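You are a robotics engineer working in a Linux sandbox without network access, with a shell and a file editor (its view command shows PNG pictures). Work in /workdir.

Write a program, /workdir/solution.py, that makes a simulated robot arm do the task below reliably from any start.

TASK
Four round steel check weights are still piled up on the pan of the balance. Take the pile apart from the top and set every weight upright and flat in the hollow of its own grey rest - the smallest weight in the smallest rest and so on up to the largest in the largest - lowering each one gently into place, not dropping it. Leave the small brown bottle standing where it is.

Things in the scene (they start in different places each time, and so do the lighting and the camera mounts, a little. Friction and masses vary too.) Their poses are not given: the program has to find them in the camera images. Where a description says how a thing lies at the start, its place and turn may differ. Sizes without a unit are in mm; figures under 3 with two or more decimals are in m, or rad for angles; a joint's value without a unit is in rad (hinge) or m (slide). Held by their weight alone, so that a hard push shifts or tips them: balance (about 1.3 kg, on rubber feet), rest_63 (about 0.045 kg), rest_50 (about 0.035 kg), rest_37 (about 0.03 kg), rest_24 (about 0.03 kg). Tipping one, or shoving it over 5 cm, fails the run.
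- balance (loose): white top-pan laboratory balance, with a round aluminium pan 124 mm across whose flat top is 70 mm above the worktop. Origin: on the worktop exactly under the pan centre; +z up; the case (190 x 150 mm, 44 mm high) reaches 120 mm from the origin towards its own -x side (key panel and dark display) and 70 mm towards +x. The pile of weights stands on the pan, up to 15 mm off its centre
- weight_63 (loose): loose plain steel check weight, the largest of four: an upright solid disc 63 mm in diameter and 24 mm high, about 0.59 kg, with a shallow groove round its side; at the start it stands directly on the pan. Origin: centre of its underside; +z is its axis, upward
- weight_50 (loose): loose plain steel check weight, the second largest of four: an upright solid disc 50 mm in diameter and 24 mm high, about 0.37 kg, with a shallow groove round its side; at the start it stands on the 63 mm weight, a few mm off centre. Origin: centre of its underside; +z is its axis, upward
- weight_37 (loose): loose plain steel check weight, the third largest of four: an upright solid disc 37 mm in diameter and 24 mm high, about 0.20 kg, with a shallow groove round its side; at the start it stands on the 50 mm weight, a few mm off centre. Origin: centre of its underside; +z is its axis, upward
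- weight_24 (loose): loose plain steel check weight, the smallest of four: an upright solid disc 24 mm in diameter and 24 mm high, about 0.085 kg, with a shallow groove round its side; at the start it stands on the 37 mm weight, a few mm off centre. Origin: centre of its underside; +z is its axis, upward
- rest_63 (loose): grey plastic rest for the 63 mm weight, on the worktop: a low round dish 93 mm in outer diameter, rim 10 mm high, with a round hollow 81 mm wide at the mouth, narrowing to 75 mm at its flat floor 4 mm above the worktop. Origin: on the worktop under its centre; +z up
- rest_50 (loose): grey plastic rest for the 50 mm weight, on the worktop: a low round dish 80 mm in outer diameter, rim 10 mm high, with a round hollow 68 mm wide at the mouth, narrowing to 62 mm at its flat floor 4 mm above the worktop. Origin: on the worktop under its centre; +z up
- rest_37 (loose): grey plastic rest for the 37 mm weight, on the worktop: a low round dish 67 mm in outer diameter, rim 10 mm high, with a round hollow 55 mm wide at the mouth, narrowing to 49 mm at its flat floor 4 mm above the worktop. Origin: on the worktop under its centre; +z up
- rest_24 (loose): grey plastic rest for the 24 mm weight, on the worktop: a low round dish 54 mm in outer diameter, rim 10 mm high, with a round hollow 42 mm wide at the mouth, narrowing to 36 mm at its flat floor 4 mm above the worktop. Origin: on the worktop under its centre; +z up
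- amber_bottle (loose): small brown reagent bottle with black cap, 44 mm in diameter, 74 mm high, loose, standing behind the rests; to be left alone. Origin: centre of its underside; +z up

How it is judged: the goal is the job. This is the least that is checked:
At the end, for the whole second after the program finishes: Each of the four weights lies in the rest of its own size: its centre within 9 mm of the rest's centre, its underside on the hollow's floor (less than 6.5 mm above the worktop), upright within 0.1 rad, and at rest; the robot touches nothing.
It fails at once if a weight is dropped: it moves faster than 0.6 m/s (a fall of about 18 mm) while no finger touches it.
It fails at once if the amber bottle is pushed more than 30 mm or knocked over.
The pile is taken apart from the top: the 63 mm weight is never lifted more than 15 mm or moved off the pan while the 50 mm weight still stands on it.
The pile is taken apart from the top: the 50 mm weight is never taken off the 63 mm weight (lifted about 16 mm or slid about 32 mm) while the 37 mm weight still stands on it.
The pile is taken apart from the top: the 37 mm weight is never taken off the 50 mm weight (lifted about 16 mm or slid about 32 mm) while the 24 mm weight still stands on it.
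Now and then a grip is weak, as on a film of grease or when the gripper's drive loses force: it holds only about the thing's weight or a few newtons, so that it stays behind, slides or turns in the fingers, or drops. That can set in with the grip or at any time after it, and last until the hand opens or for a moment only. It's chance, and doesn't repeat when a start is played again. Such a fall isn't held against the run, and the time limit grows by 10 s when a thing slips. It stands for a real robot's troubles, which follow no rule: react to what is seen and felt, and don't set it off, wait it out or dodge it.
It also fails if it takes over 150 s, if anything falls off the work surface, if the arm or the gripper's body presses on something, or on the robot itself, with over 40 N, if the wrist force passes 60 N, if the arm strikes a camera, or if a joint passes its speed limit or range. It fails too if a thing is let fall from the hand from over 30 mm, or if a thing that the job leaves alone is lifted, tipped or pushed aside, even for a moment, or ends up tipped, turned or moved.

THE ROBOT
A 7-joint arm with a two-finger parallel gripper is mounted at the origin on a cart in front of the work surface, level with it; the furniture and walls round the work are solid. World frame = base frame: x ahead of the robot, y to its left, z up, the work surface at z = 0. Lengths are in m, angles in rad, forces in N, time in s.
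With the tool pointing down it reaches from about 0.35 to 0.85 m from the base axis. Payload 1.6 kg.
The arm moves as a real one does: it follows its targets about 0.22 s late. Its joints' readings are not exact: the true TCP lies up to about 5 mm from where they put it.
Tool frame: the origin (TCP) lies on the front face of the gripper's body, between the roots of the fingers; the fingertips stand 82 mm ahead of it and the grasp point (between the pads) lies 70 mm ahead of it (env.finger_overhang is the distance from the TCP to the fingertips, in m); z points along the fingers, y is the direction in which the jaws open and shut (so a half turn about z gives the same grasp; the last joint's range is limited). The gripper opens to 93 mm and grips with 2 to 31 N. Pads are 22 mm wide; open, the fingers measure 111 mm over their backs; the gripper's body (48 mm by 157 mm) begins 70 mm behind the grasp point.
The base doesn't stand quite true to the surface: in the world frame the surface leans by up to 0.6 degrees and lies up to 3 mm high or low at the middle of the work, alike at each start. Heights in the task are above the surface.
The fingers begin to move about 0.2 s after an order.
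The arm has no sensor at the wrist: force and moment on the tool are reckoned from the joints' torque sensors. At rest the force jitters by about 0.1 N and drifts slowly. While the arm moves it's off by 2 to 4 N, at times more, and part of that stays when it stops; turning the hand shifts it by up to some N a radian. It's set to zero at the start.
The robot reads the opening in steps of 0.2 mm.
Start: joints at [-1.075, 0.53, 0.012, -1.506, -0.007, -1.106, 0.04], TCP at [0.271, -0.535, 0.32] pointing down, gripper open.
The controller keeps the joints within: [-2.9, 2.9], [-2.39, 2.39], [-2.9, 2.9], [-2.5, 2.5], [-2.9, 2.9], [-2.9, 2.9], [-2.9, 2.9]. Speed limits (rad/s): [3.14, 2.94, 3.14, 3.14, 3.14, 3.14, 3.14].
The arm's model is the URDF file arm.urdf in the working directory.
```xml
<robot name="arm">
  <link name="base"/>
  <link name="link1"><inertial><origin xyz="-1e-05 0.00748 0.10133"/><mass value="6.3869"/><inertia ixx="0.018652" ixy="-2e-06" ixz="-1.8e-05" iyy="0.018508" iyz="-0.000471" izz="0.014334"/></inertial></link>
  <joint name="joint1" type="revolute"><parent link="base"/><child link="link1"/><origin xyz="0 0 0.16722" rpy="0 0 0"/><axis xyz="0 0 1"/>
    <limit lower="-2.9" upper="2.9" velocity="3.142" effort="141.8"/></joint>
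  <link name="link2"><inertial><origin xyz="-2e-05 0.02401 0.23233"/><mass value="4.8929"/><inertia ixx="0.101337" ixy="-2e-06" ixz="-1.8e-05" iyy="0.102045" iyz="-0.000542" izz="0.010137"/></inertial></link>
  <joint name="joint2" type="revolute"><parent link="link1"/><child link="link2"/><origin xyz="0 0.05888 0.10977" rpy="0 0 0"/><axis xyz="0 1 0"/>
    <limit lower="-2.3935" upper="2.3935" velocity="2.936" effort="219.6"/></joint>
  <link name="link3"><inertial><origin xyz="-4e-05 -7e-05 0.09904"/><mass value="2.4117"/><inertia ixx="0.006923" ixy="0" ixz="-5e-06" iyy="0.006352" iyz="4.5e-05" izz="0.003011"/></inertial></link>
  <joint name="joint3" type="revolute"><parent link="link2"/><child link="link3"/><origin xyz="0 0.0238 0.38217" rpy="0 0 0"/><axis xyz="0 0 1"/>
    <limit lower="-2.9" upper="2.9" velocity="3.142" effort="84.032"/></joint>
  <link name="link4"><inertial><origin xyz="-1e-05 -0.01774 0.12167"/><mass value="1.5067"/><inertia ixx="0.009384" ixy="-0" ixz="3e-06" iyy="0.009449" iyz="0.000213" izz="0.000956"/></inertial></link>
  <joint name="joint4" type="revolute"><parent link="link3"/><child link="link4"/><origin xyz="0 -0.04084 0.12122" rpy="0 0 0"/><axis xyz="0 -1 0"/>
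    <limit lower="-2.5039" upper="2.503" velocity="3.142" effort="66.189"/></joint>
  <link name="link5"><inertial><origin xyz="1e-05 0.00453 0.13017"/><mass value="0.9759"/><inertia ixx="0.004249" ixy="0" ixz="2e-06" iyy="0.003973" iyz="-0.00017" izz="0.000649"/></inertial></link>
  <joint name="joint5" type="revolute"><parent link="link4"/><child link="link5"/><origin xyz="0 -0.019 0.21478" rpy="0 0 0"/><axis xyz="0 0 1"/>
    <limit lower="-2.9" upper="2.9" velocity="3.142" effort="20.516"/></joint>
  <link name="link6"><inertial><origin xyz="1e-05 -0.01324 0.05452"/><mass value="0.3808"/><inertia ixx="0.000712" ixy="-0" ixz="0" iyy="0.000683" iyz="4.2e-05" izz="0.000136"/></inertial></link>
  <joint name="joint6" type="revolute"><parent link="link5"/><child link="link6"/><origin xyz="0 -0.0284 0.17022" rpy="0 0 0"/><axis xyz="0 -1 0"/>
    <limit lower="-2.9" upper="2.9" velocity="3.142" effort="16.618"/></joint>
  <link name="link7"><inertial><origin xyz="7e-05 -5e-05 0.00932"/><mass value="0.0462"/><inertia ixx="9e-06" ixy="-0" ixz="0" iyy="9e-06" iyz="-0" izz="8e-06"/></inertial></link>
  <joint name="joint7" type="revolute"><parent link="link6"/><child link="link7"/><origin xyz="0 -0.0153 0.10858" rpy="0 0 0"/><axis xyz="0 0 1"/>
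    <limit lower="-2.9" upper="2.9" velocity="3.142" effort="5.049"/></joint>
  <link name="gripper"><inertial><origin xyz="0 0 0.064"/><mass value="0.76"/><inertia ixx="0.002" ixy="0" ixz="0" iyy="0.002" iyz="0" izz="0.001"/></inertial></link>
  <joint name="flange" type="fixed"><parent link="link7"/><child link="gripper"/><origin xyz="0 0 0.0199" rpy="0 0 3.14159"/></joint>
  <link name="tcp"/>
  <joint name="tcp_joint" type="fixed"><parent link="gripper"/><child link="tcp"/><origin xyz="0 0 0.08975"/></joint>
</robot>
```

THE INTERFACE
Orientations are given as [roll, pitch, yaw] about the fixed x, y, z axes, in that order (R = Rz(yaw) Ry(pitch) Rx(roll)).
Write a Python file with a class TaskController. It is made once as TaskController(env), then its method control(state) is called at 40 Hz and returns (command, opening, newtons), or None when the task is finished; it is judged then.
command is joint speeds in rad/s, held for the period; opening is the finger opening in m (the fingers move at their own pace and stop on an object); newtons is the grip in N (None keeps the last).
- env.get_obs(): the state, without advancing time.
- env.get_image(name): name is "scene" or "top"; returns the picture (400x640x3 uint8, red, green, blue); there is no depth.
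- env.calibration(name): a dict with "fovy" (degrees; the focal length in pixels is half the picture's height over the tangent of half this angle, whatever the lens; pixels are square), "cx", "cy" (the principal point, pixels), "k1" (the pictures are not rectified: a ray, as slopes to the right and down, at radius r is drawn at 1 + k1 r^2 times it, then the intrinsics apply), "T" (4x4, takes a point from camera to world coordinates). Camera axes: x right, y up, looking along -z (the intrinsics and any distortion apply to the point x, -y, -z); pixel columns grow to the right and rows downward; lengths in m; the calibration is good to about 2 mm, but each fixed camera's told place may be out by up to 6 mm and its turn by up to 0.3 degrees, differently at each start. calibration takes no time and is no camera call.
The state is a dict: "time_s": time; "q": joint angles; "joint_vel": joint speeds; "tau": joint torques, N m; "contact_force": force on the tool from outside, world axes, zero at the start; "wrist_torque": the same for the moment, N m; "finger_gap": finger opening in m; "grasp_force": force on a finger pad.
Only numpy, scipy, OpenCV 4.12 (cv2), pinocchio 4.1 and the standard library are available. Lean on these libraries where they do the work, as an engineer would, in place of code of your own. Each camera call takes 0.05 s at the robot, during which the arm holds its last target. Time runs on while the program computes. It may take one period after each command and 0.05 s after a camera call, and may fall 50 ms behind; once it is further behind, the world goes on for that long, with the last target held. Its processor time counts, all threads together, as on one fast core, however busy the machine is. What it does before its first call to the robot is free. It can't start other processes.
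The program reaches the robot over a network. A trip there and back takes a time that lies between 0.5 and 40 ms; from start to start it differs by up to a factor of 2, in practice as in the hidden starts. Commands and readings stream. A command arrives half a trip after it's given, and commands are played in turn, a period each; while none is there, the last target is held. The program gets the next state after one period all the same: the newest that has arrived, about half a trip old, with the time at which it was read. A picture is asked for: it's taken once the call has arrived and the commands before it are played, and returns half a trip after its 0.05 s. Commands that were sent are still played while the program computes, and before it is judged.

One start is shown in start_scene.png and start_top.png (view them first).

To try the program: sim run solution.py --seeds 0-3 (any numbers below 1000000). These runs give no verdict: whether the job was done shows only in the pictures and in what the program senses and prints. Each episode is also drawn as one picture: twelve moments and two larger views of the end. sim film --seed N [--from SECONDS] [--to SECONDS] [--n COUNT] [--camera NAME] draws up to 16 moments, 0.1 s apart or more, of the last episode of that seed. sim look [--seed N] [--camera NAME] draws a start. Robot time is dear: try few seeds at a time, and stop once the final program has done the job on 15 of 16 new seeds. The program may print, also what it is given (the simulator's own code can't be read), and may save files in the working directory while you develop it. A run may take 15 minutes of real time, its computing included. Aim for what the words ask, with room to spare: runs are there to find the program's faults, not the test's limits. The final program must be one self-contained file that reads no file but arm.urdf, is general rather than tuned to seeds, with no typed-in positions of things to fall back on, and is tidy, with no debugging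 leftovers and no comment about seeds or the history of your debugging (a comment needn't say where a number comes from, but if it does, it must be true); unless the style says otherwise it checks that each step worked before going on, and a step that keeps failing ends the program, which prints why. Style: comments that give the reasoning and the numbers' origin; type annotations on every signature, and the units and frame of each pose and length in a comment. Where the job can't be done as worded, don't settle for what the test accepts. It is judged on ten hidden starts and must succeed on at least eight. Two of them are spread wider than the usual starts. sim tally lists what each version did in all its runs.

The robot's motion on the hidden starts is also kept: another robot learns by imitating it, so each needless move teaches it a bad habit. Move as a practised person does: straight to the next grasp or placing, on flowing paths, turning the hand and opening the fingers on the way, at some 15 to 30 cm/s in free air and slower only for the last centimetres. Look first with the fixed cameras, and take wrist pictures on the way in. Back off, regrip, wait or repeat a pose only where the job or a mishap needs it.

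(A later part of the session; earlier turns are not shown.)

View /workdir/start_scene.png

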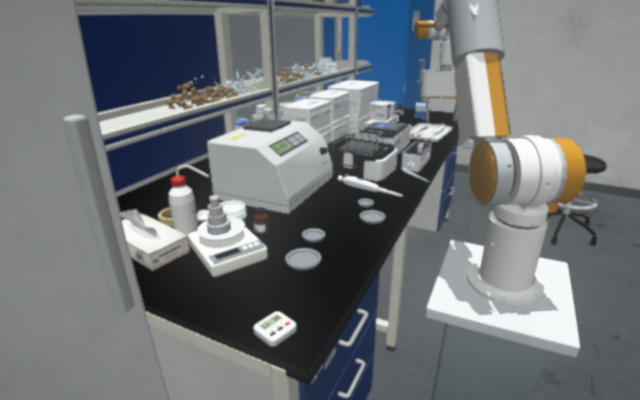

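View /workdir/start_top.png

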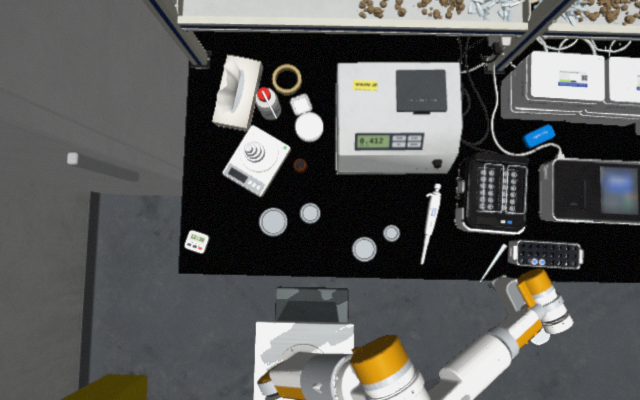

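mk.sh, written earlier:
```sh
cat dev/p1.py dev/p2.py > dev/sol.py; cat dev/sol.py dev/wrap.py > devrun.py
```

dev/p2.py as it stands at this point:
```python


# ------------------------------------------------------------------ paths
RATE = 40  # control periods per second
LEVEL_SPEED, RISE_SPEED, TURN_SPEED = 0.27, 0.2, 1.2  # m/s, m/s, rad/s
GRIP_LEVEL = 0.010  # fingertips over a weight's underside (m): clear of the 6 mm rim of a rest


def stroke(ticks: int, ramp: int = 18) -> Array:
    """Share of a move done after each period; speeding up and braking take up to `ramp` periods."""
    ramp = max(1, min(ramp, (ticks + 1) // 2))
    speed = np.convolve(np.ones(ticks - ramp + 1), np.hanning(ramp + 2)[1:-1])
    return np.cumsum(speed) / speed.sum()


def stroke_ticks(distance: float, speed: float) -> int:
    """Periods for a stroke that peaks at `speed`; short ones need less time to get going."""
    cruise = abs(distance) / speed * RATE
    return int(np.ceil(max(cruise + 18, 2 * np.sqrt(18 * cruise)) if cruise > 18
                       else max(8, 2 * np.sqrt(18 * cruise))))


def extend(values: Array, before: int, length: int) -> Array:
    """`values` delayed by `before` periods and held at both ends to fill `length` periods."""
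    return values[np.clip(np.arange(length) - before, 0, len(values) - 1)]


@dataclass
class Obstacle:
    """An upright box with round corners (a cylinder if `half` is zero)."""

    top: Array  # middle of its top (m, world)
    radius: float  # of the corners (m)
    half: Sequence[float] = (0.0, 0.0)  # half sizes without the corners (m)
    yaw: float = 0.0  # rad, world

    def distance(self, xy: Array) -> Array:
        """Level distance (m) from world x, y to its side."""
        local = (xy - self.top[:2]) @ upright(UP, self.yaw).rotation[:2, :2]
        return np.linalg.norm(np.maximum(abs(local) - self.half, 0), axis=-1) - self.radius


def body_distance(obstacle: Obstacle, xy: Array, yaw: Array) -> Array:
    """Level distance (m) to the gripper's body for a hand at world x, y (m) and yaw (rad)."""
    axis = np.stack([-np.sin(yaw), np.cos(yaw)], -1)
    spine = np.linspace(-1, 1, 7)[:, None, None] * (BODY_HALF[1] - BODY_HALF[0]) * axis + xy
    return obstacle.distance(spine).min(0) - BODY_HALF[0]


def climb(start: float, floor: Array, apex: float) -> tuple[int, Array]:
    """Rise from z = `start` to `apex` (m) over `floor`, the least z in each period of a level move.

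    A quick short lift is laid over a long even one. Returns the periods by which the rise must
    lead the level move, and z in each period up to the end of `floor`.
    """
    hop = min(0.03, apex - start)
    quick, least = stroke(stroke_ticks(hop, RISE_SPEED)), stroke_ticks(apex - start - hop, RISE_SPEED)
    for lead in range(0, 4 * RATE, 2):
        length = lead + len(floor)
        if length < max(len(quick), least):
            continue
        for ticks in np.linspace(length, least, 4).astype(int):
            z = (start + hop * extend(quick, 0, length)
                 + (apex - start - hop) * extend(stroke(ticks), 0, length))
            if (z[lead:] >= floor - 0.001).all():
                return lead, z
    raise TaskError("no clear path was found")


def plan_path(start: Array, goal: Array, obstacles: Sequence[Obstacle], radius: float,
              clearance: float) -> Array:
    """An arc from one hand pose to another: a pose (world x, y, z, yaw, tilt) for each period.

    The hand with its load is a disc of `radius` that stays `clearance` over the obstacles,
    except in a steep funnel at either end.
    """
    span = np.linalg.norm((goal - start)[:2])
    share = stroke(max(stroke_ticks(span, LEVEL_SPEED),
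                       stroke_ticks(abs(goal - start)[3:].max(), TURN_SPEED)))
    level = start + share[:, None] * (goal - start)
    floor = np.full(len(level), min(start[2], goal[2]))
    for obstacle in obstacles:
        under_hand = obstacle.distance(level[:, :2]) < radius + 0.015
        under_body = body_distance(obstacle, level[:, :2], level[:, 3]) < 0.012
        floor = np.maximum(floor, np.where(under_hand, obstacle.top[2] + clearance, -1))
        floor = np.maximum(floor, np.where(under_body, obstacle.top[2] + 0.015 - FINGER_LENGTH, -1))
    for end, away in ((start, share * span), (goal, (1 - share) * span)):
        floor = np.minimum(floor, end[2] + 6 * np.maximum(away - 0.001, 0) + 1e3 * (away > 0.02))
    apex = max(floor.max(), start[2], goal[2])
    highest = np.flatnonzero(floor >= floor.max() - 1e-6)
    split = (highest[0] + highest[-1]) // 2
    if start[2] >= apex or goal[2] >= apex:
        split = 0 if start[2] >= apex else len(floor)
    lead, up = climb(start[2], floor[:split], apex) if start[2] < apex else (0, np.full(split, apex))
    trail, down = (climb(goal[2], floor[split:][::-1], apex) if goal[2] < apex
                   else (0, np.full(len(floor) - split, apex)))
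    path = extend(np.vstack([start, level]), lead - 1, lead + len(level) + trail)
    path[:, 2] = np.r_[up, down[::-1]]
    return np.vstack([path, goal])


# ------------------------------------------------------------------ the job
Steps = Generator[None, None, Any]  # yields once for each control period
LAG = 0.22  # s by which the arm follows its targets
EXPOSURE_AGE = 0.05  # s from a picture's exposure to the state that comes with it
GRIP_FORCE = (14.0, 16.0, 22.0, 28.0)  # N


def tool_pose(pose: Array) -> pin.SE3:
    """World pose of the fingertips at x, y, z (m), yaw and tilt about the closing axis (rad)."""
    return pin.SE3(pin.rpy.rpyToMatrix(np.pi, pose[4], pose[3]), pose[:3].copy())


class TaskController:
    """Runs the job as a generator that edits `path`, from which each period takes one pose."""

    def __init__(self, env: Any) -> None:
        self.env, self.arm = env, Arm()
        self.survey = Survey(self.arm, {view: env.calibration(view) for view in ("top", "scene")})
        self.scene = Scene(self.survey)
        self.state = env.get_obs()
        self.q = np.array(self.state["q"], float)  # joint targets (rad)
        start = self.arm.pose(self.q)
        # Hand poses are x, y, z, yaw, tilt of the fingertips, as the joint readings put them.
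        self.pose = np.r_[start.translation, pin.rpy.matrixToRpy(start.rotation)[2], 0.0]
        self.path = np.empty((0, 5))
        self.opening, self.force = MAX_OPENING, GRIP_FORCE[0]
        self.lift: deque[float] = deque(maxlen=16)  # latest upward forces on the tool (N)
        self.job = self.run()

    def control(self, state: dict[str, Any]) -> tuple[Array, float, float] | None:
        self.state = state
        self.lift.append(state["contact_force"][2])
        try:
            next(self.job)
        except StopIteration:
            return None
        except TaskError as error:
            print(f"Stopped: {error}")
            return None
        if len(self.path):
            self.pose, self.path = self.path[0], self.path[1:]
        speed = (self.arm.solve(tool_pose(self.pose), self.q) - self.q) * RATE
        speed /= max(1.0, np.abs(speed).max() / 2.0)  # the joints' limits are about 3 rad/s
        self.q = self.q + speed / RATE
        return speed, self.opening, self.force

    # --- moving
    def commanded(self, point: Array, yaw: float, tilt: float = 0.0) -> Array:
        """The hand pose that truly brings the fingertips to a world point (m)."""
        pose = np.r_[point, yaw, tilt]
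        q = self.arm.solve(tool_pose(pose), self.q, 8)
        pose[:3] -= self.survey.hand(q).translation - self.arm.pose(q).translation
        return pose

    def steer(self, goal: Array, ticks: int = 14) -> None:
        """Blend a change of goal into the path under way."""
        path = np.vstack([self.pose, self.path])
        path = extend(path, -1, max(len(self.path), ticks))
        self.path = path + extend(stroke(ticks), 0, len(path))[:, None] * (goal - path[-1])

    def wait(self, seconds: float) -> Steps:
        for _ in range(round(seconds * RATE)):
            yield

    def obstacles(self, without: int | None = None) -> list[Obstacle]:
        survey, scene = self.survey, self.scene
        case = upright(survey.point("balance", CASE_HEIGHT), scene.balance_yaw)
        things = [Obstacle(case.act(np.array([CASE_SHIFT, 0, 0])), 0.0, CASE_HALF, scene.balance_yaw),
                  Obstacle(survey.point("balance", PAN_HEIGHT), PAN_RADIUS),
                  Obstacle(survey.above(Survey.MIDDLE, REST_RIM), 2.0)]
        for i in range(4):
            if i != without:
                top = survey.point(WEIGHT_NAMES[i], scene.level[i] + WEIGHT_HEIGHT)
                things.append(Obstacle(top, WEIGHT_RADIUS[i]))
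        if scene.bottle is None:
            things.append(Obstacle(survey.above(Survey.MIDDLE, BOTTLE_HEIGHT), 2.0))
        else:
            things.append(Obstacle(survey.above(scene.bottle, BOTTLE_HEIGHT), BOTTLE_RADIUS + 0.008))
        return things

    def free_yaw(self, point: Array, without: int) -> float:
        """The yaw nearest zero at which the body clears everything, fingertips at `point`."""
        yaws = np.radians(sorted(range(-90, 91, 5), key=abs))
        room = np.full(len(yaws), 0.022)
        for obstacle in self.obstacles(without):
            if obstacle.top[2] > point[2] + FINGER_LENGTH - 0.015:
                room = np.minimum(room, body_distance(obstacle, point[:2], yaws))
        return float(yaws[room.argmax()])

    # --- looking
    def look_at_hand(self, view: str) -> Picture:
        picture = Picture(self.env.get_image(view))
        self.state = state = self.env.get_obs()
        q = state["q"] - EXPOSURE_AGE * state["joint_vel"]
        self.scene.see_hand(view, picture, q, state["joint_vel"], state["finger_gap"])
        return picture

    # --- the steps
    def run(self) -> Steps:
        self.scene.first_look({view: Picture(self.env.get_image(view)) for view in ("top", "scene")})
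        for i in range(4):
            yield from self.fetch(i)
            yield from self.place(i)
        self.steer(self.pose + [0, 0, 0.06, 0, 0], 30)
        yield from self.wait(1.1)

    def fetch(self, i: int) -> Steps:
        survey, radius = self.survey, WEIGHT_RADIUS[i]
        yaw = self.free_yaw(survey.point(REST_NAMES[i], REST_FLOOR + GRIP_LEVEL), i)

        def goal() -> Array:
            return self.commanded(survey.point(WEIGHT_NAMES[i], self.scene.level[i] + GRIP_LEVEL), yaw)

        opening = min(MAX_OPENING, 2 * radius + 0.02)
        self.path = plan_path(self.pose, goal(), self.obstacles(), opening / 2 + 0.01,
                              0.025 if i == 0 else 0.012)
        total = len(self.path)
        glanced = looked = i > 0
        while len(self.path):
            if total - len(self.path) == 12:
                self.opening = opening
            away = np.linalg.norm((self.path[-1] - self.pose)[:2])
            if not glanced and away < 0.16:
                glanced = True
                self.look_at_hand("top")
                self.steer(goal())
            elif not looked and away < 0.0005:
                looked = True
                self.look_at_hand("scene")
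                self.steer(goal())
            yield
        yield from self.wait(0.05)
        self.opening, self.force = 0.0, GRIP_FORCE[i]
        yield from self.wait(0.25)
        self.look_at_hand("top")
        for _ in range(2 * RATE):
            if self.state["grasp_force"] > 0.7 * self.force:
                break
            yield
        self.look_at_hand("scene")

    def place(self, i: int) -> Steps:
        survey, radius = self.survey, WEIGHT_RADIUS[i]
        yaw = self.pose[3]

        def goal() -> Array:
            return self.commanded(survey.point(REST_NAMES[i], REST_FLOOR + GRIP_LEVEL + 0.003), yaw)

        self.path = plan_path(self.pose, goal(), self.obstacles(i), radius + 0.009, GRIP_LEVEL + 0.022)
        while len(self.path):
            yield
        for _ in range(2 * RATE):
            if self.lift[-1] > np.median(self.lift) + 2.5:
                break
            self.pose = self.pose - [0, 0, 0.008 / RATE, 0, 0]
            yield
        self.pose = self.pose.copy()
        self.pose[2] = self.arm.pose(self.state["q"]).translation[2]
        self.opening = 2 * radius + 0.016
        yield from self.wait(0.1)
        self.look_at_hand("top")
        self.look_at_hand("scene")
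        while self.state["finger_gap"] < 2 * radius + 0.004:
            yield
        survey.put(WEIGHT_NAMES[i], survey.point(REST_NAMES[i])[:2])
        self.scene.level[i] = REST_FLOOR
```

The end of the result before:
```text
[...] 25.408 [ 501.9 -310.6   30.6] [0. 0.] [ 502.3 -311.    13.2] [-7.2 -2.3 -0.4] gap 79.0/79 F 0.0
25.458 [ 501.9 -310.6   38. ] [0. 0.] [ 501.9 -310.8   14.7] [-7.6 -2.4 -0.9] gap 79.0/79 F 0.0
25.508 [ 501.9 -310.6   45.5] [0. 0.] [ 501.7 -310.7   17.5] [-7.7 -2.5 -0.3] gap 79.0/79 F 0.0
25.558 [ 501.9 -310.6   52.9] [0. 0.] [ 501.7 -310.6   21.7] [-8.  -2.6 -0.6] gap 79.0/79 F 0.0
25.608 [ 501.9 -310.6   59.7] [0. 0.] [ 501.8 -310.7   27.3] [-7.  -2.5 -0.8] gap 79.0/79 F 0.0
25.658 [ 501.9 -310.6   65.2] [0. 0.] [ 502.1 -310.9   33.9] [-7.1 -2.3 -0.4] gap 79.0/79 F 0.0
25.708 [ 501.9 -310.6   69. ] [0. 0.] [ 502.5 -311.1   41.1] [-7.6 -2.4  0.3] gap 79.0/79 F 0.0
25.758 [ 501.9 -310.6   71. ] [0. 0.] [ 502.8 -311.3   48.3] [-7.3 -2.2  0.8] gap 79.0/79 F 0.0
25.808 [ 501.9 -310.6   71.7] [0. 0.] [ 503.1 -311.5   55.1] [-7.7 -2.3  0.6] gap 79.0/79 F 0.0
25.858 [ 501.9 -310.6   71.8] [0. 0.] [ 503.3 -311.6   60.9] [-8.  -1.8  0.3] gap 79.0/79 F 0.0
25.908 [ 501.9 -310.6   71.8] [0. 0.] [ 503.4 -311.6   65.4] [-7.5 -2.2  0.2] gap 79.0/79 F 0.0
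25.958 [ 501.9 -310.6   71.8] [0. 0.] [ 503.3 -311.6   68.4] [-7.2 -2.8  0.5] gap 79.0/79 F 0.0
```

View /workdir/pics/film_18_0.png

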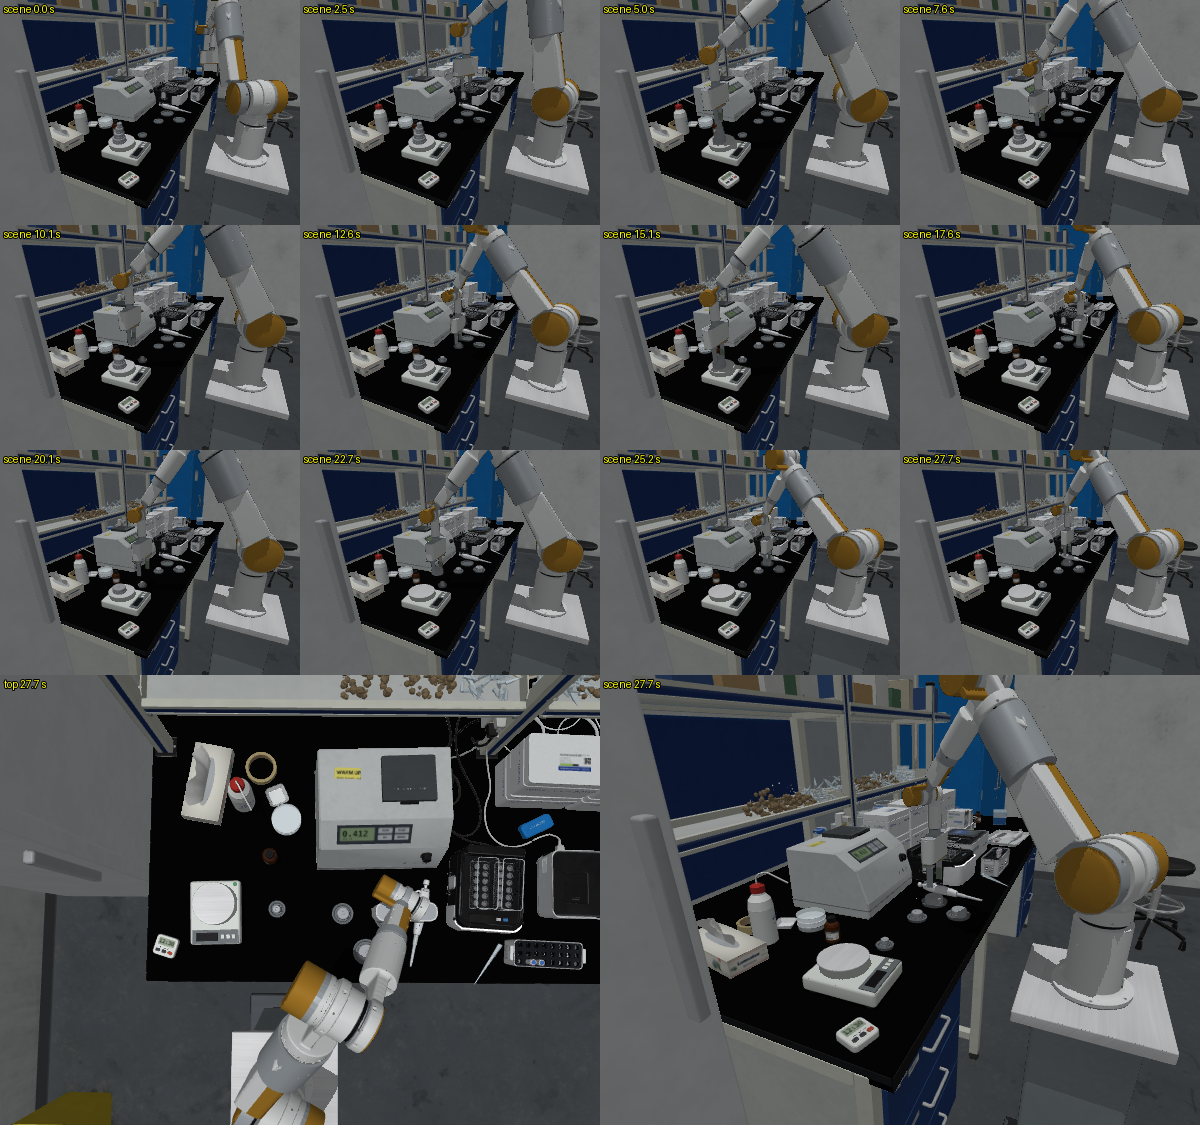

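```bash
cd /workdir; python3 - <<'E'
s=open('dev/p2.py').read()
a=s.index('def climb'); b=s.index('def plan_path')
s=s[:a]+'''def climb(start: float, floor: Array, apex: float, hop_ticks: int) -> tuple[int, Array]:
    """Rise from z = `start` to `apex` (m) over `floor`, the least z in each period of a level move.

    The first 2 cm take `hop_ticks` periods; the rest of the rise joins in halfway through them
    and is spread as evenly as the floor allows. Returns the periods by which the rise must lead
    the level move, and z in each period up to the end of `floor`.
    """
    hop = min(0.02, apex - start)
    first, delay = stroke(hop_ticks, 10), hop_ticks // 2
    least = stroke_ticks(apex - start - hop, RISE_SPEED)
    for lead in range(max(0, delay + least - len(floor)), 4 * RATE):
        length = lead + len(floor)
        for ticks in np.linspace(length - delay, least, 3).astype(int):
            z = (start + hop * extend(first, 0, length)
                 + (apex - start - hop) * extend(stroke(ticks), delay, length))
            if (z[lead:] >= floor - 0.001).all():
                return lead, z
    raise TaskError("no clear path was found")


'''+s[b:]
s=s.replace("              clearance: float) -> Array:","              clearance: float, landing: int) -> Array:")
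s=s.replace("climb(start[2], floor[:split], apex)","climb(start[2], floor[:split], apex, 16)").replace("[::-1], apex)","[::-1], apex, landing)")
s=s.replace("GRIP_FORCE = (14.0, 16.0, 22.0, 28.0)","GRIP_FORCE = (10.0, 12.0, 15.0, 18.0)")
s=s.replace("0.025 if i == 0 else 0.012)","0.025 if i == 0 else 0.012, 24 if i == 0 else 18)")
s=s.replace("not looked and away < 0.0005","not looked and len(self.path) < 8")
s=s.replace("self.scene.level[i] + GRIP_LEVEL), yaw)","self.scene.level[i] + GRIP_LEVEL + 0.008 * (not looked)), yaw)")
s=s.replace("        glanced = looked = i > 0\n","").replace("        opening = min(MAX","        glanced = looked = i > 0\n        opening = min(MAX")
s=s.replace("yield from self.wait(0.05)\n","yield from self.wait(0.15)\n")
s=s.replace('''GRIP_LEVEL + 0.022)
        while len(self.path):
            yield
''','''GRIP_LEVEL + 0.022, 28)
        while len(self.path):
            if self.state["finger_gap"] < 2 * radius - 0.003:
                print("lost", i, self.state["time_s"])
                self.path = self.path[:0]
                yield from self.wait(0.5)
                for v in ("top", "scene"): self.env.get_image(v)
                self.path = plan_path(self.pose, self.home, self.obstacles(i), 0.05, 0.03, 16)
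                while len(self.path): yield
                yield from self.wait(0.5)
                raise TaskError("lost")
            yield
''')
s=s.replace("REST_FLOOR + GRIP_LEVEL + 0.003","REST_FLOOR + GRIP_LEVEL + 0.001").replace("0.008 / RATE","0.006 / RATE")
s=s.replace("        self.path = np.empty((0, 5))","        self.home = self.pose.copy()\n        self.path = np.empty((0, 5))")
s=s.replace('''        self.pose = self.pose.copy()
        self.pose[2]''','''        print("touch", i, 1000*(self.survey.hand(self.state["q"]).translation - survey.point(REST_NAMES[i], REST_FLOOR + GRIP_LEVEL)), yaw)
        self.pose = self.pose.copy()
        self.pose[2]''')
s=s.replace('''        self.look_at_hand("scene")

    def place''','''        self.look_at_hand("scene")
        print("grip", i, 1000*(self.survey.hand(self.state["q"]).translation - survey.point(WEIGHT_NAMES[i], self.scene.level[i] + GRIP_LEVEL)), self.state["finger_gap"], self.state["grasp_force"])

    def place''')
open('dev/p2.py','w').write(s)
E
sed -i 's/VERBOSE=1/VERBOSE=0/' dev/wrap.py; sh mk.sh; sim run devrun.py --seeds 1-8
```

```text
seed 1: ran (28.67 s, 0.17 s of it while the program computed)
  peaks (forces smoothed over 0.04 s; joint_speed as a share of its limit): {'wrist_N': 10.86, 'joint_speed': 0.25}
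  printed:
    grip 0 [-0.14  0.99  1.49] 0.023556 10.000111162662506
    touch 0 [ 1.07 -0.12  0.64] 0.0
    grip 1 [ 0.76 -0.66  1.62] 0.036542000000000005 12.000409662723541
    touch 1 [ 0.82 -0.03  0.37] 0.0
    grip 2 [ 0.71 -0.23  1.71] 0.049528 15.000890493392944
    touch 2 [ 0.75 -0.19  0.53] 0.0
    grip 3 [ 0.64 -0.28  1.7 ] 0.062514 18.000327050685883
    touch 3 [0.85 0.16 0.15] 0.0
    key 22488
seed 2: ran (27.9 s, 0.17 s of it while the program computed)
  peaks (forces smoothed over 0.04 s; joint_speed as a share of its limit): {'wrist_N': 13.79, 'joint_speed': 0.23}
  printed:
    grip 0 [-1.29  2.63  2.  ] 0.023556 10.00006154179573
    touch 0 [ 0.87 -0.11  0.75] 0.0
    grip 1 [0.06 0.13 1.53] 0.036693 12.000185251235962
    touch 1 [ 0.77 -0.01  0.28] 0.0
    grip 2 [ 0.85 -0.05  1.44] 0.049679 15.000822097063065
    touch 2 [ 0.67 -0.23 -0.16] 0.0
    grip 3 [ 0.72 -0.32  1.29] 0.062514 17.99958497285843
    touch 3 [ 0.75  0.13 -0.46] 0.0
    key 84049
seed 3: ran (28.53 s, 0.17 s of it while the program computed)
  peaks (forces smoothed over 0.04 s; joint_speed as a share of its limit): {'wrist_N': 11.86, 'joint_speed': 0.19}
  printed:
    grip 0 [-0.62  1.22  1.11] 0.023556 10.000272542238235
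    touch 0 [ 0.7  -0.01 -0.14] 0.0
    grip 1 [-0.54  0.65  1.72] 0.036693 12.001502215862274
    touch 1 [ 0.59 -0.34 -0.72] 0.0
    grip 2 [ 0.51 -0.24  1.4 ] 0.049679 15.000391602516174
    touch 2 [ 0.75 -0.08 -0.44] 0.0
    grip 3 [0.66 0.03 1.45] 0.062514 18.001428544521332
    touch 3 [ 0.66 -0.25 -0.57] 0.0
    key 36755
seed 4: ran (30.7 s, 0.23 s of it while the program computed)
  peaks (forces smoothed over 0.04 s; joint_speed as a share of its limit): {'wrist_N': 10.0, 'joint_speed': 0.2}
  printed:
    grip 0 [0.51 0.46 0.94] 0.023707000000000002 10.000341832637787
    touch 0 [ 0.55 -0.26 -2.07] 0.0
    grip 1 [ 0.45 -0.1   1.29] 0.036693 12.000512480735779
    touch 1 [ 0.68 -0.01 -0.48] 0.0
    grip 2 [0.73 0.05 1.46] 0.049679 15.00074878334999
    touch 2 [0.91 0.03 1.62] 0.0
    grip 3 [0.7  0.09 1.29] 0.062665 18.00016701221466
    touch 3 [ 0.65 -0.26 -2.41] 0.0
    key 44525
seed 5: stopped at 19.10 s: the arm or the gripper's body pressed on something with over 40 N (gripper body/arm wrist3 on photometer_c1) (19.1 s, 0.16 s of it while the program computed)
  peaks (forces smoothed over 0.04 s; joint_speed as a share of its limit): {'wrist_N': 50.8, 'joint_speed': 0.22}
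  printed:
    grip 0 [-0.37  0.89  1.39] 0.023556 10.000196099281311
    touch 0 [ 0.5  -0.51 -5.56] 0.0
    grip 1 [ 0.6  -0.47  1.28] 0.036693 12.00069084763527
    touch 1 [ 0.76  0.04 -0.19] 0.0
    grip 2 [ 0.89 -0.03  1.5 ] 0.049528 15.000291019678116
seed 6: ran (25.87 s, 0.15 s of it while the program computed)
  peaks (forces smoothed over 0.04 s; joint_speed as a share of its limit): {'wrist_N': 11.38, 'joint_speed': 0.18}
  printed:
    grip 0 [-0.59  2.38  2.16] 0.023556 9.999828189611435
    touch 0 [ 1.14 -0.21  1.23] 0.0
    grip 1 [1.2  0.34 1.32] 0.036693 12.001700699329376
    touch 1 [0.68 0.01 1.03] 0.0
    grip 2 [ 0.94 -0.33  0.55] 0.049679 14.999534636735916
    touch 2 [ 0.73 -0.15 -0.34] 0.0
    grip 3 [ 0.72 -0.18  0.89] 0.062665 17.999126315116882
    lost 3 20.375
    Stopped: lost
    key 65277
seed 7: ran (11.97 s, 0.15 s of it while the program computed)
  peaks (forces smoothed over 0.04 s; joint_speed as a share of its limit): {'wrist_N': 0.83, 'joint_speed': 0.19}
  printed:
    grip 0 [-0.93  1.45  1.44] 0.023556 9.999949336051941
    lost 0 5.7167
    Stopped: lost
    key 35820
seed 8: ran (33.89 s, 0.16 s of it while the program computed)
  peaks (forces smoothed over 0.04 s; joint_speed as a share of its limit): {'wrist_N': 12.36, 'joint_speed': 0.19}
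  printed:
    grip 0 [-0.47  1.27  1.46] 0.023556 9.999970346689224
    touch 0 [ 0.69 -0.15 -0.58] 0.0
    grip 1 [0.64 0.01 1.6 ] 0.036693 12.000644356012344
    touch 1 [ 0.66 -0.08 -0.51] 0.0
    grip 2 [0.45 0.16 1.54] 0.049679 15.00091552734375
    touch 2 [ 0.5  -0.42 -1.77] 0.0
    grip 3 [ 0.54 -0.01  1.48] 0.062665 18.001944422721863
    touch 3 [ 0.62 -0.27 -1.17] 0.0
    key 76558
seed 1 drawn, picture: /workdir/pics/film_26_1.png
seed 2 drawn, picture: /workdir/pics/film_26_2.png
seed 3 drawn, picture: /workdir/pics/film_26_3.png
seed 4 drawn, picture: /workdir/pics/film_26_4.png
seed 5 drawn, picture: /workdir/pics/film_26_5.png
seed 6 drawn, picture: /workdir/pics/film_26_6.png
seed 7 drawn, picture: /workdir/pics/film_26_7.png
seed 8 drawn, picture: /workdir/pics/film_26_8.png
8 run
```

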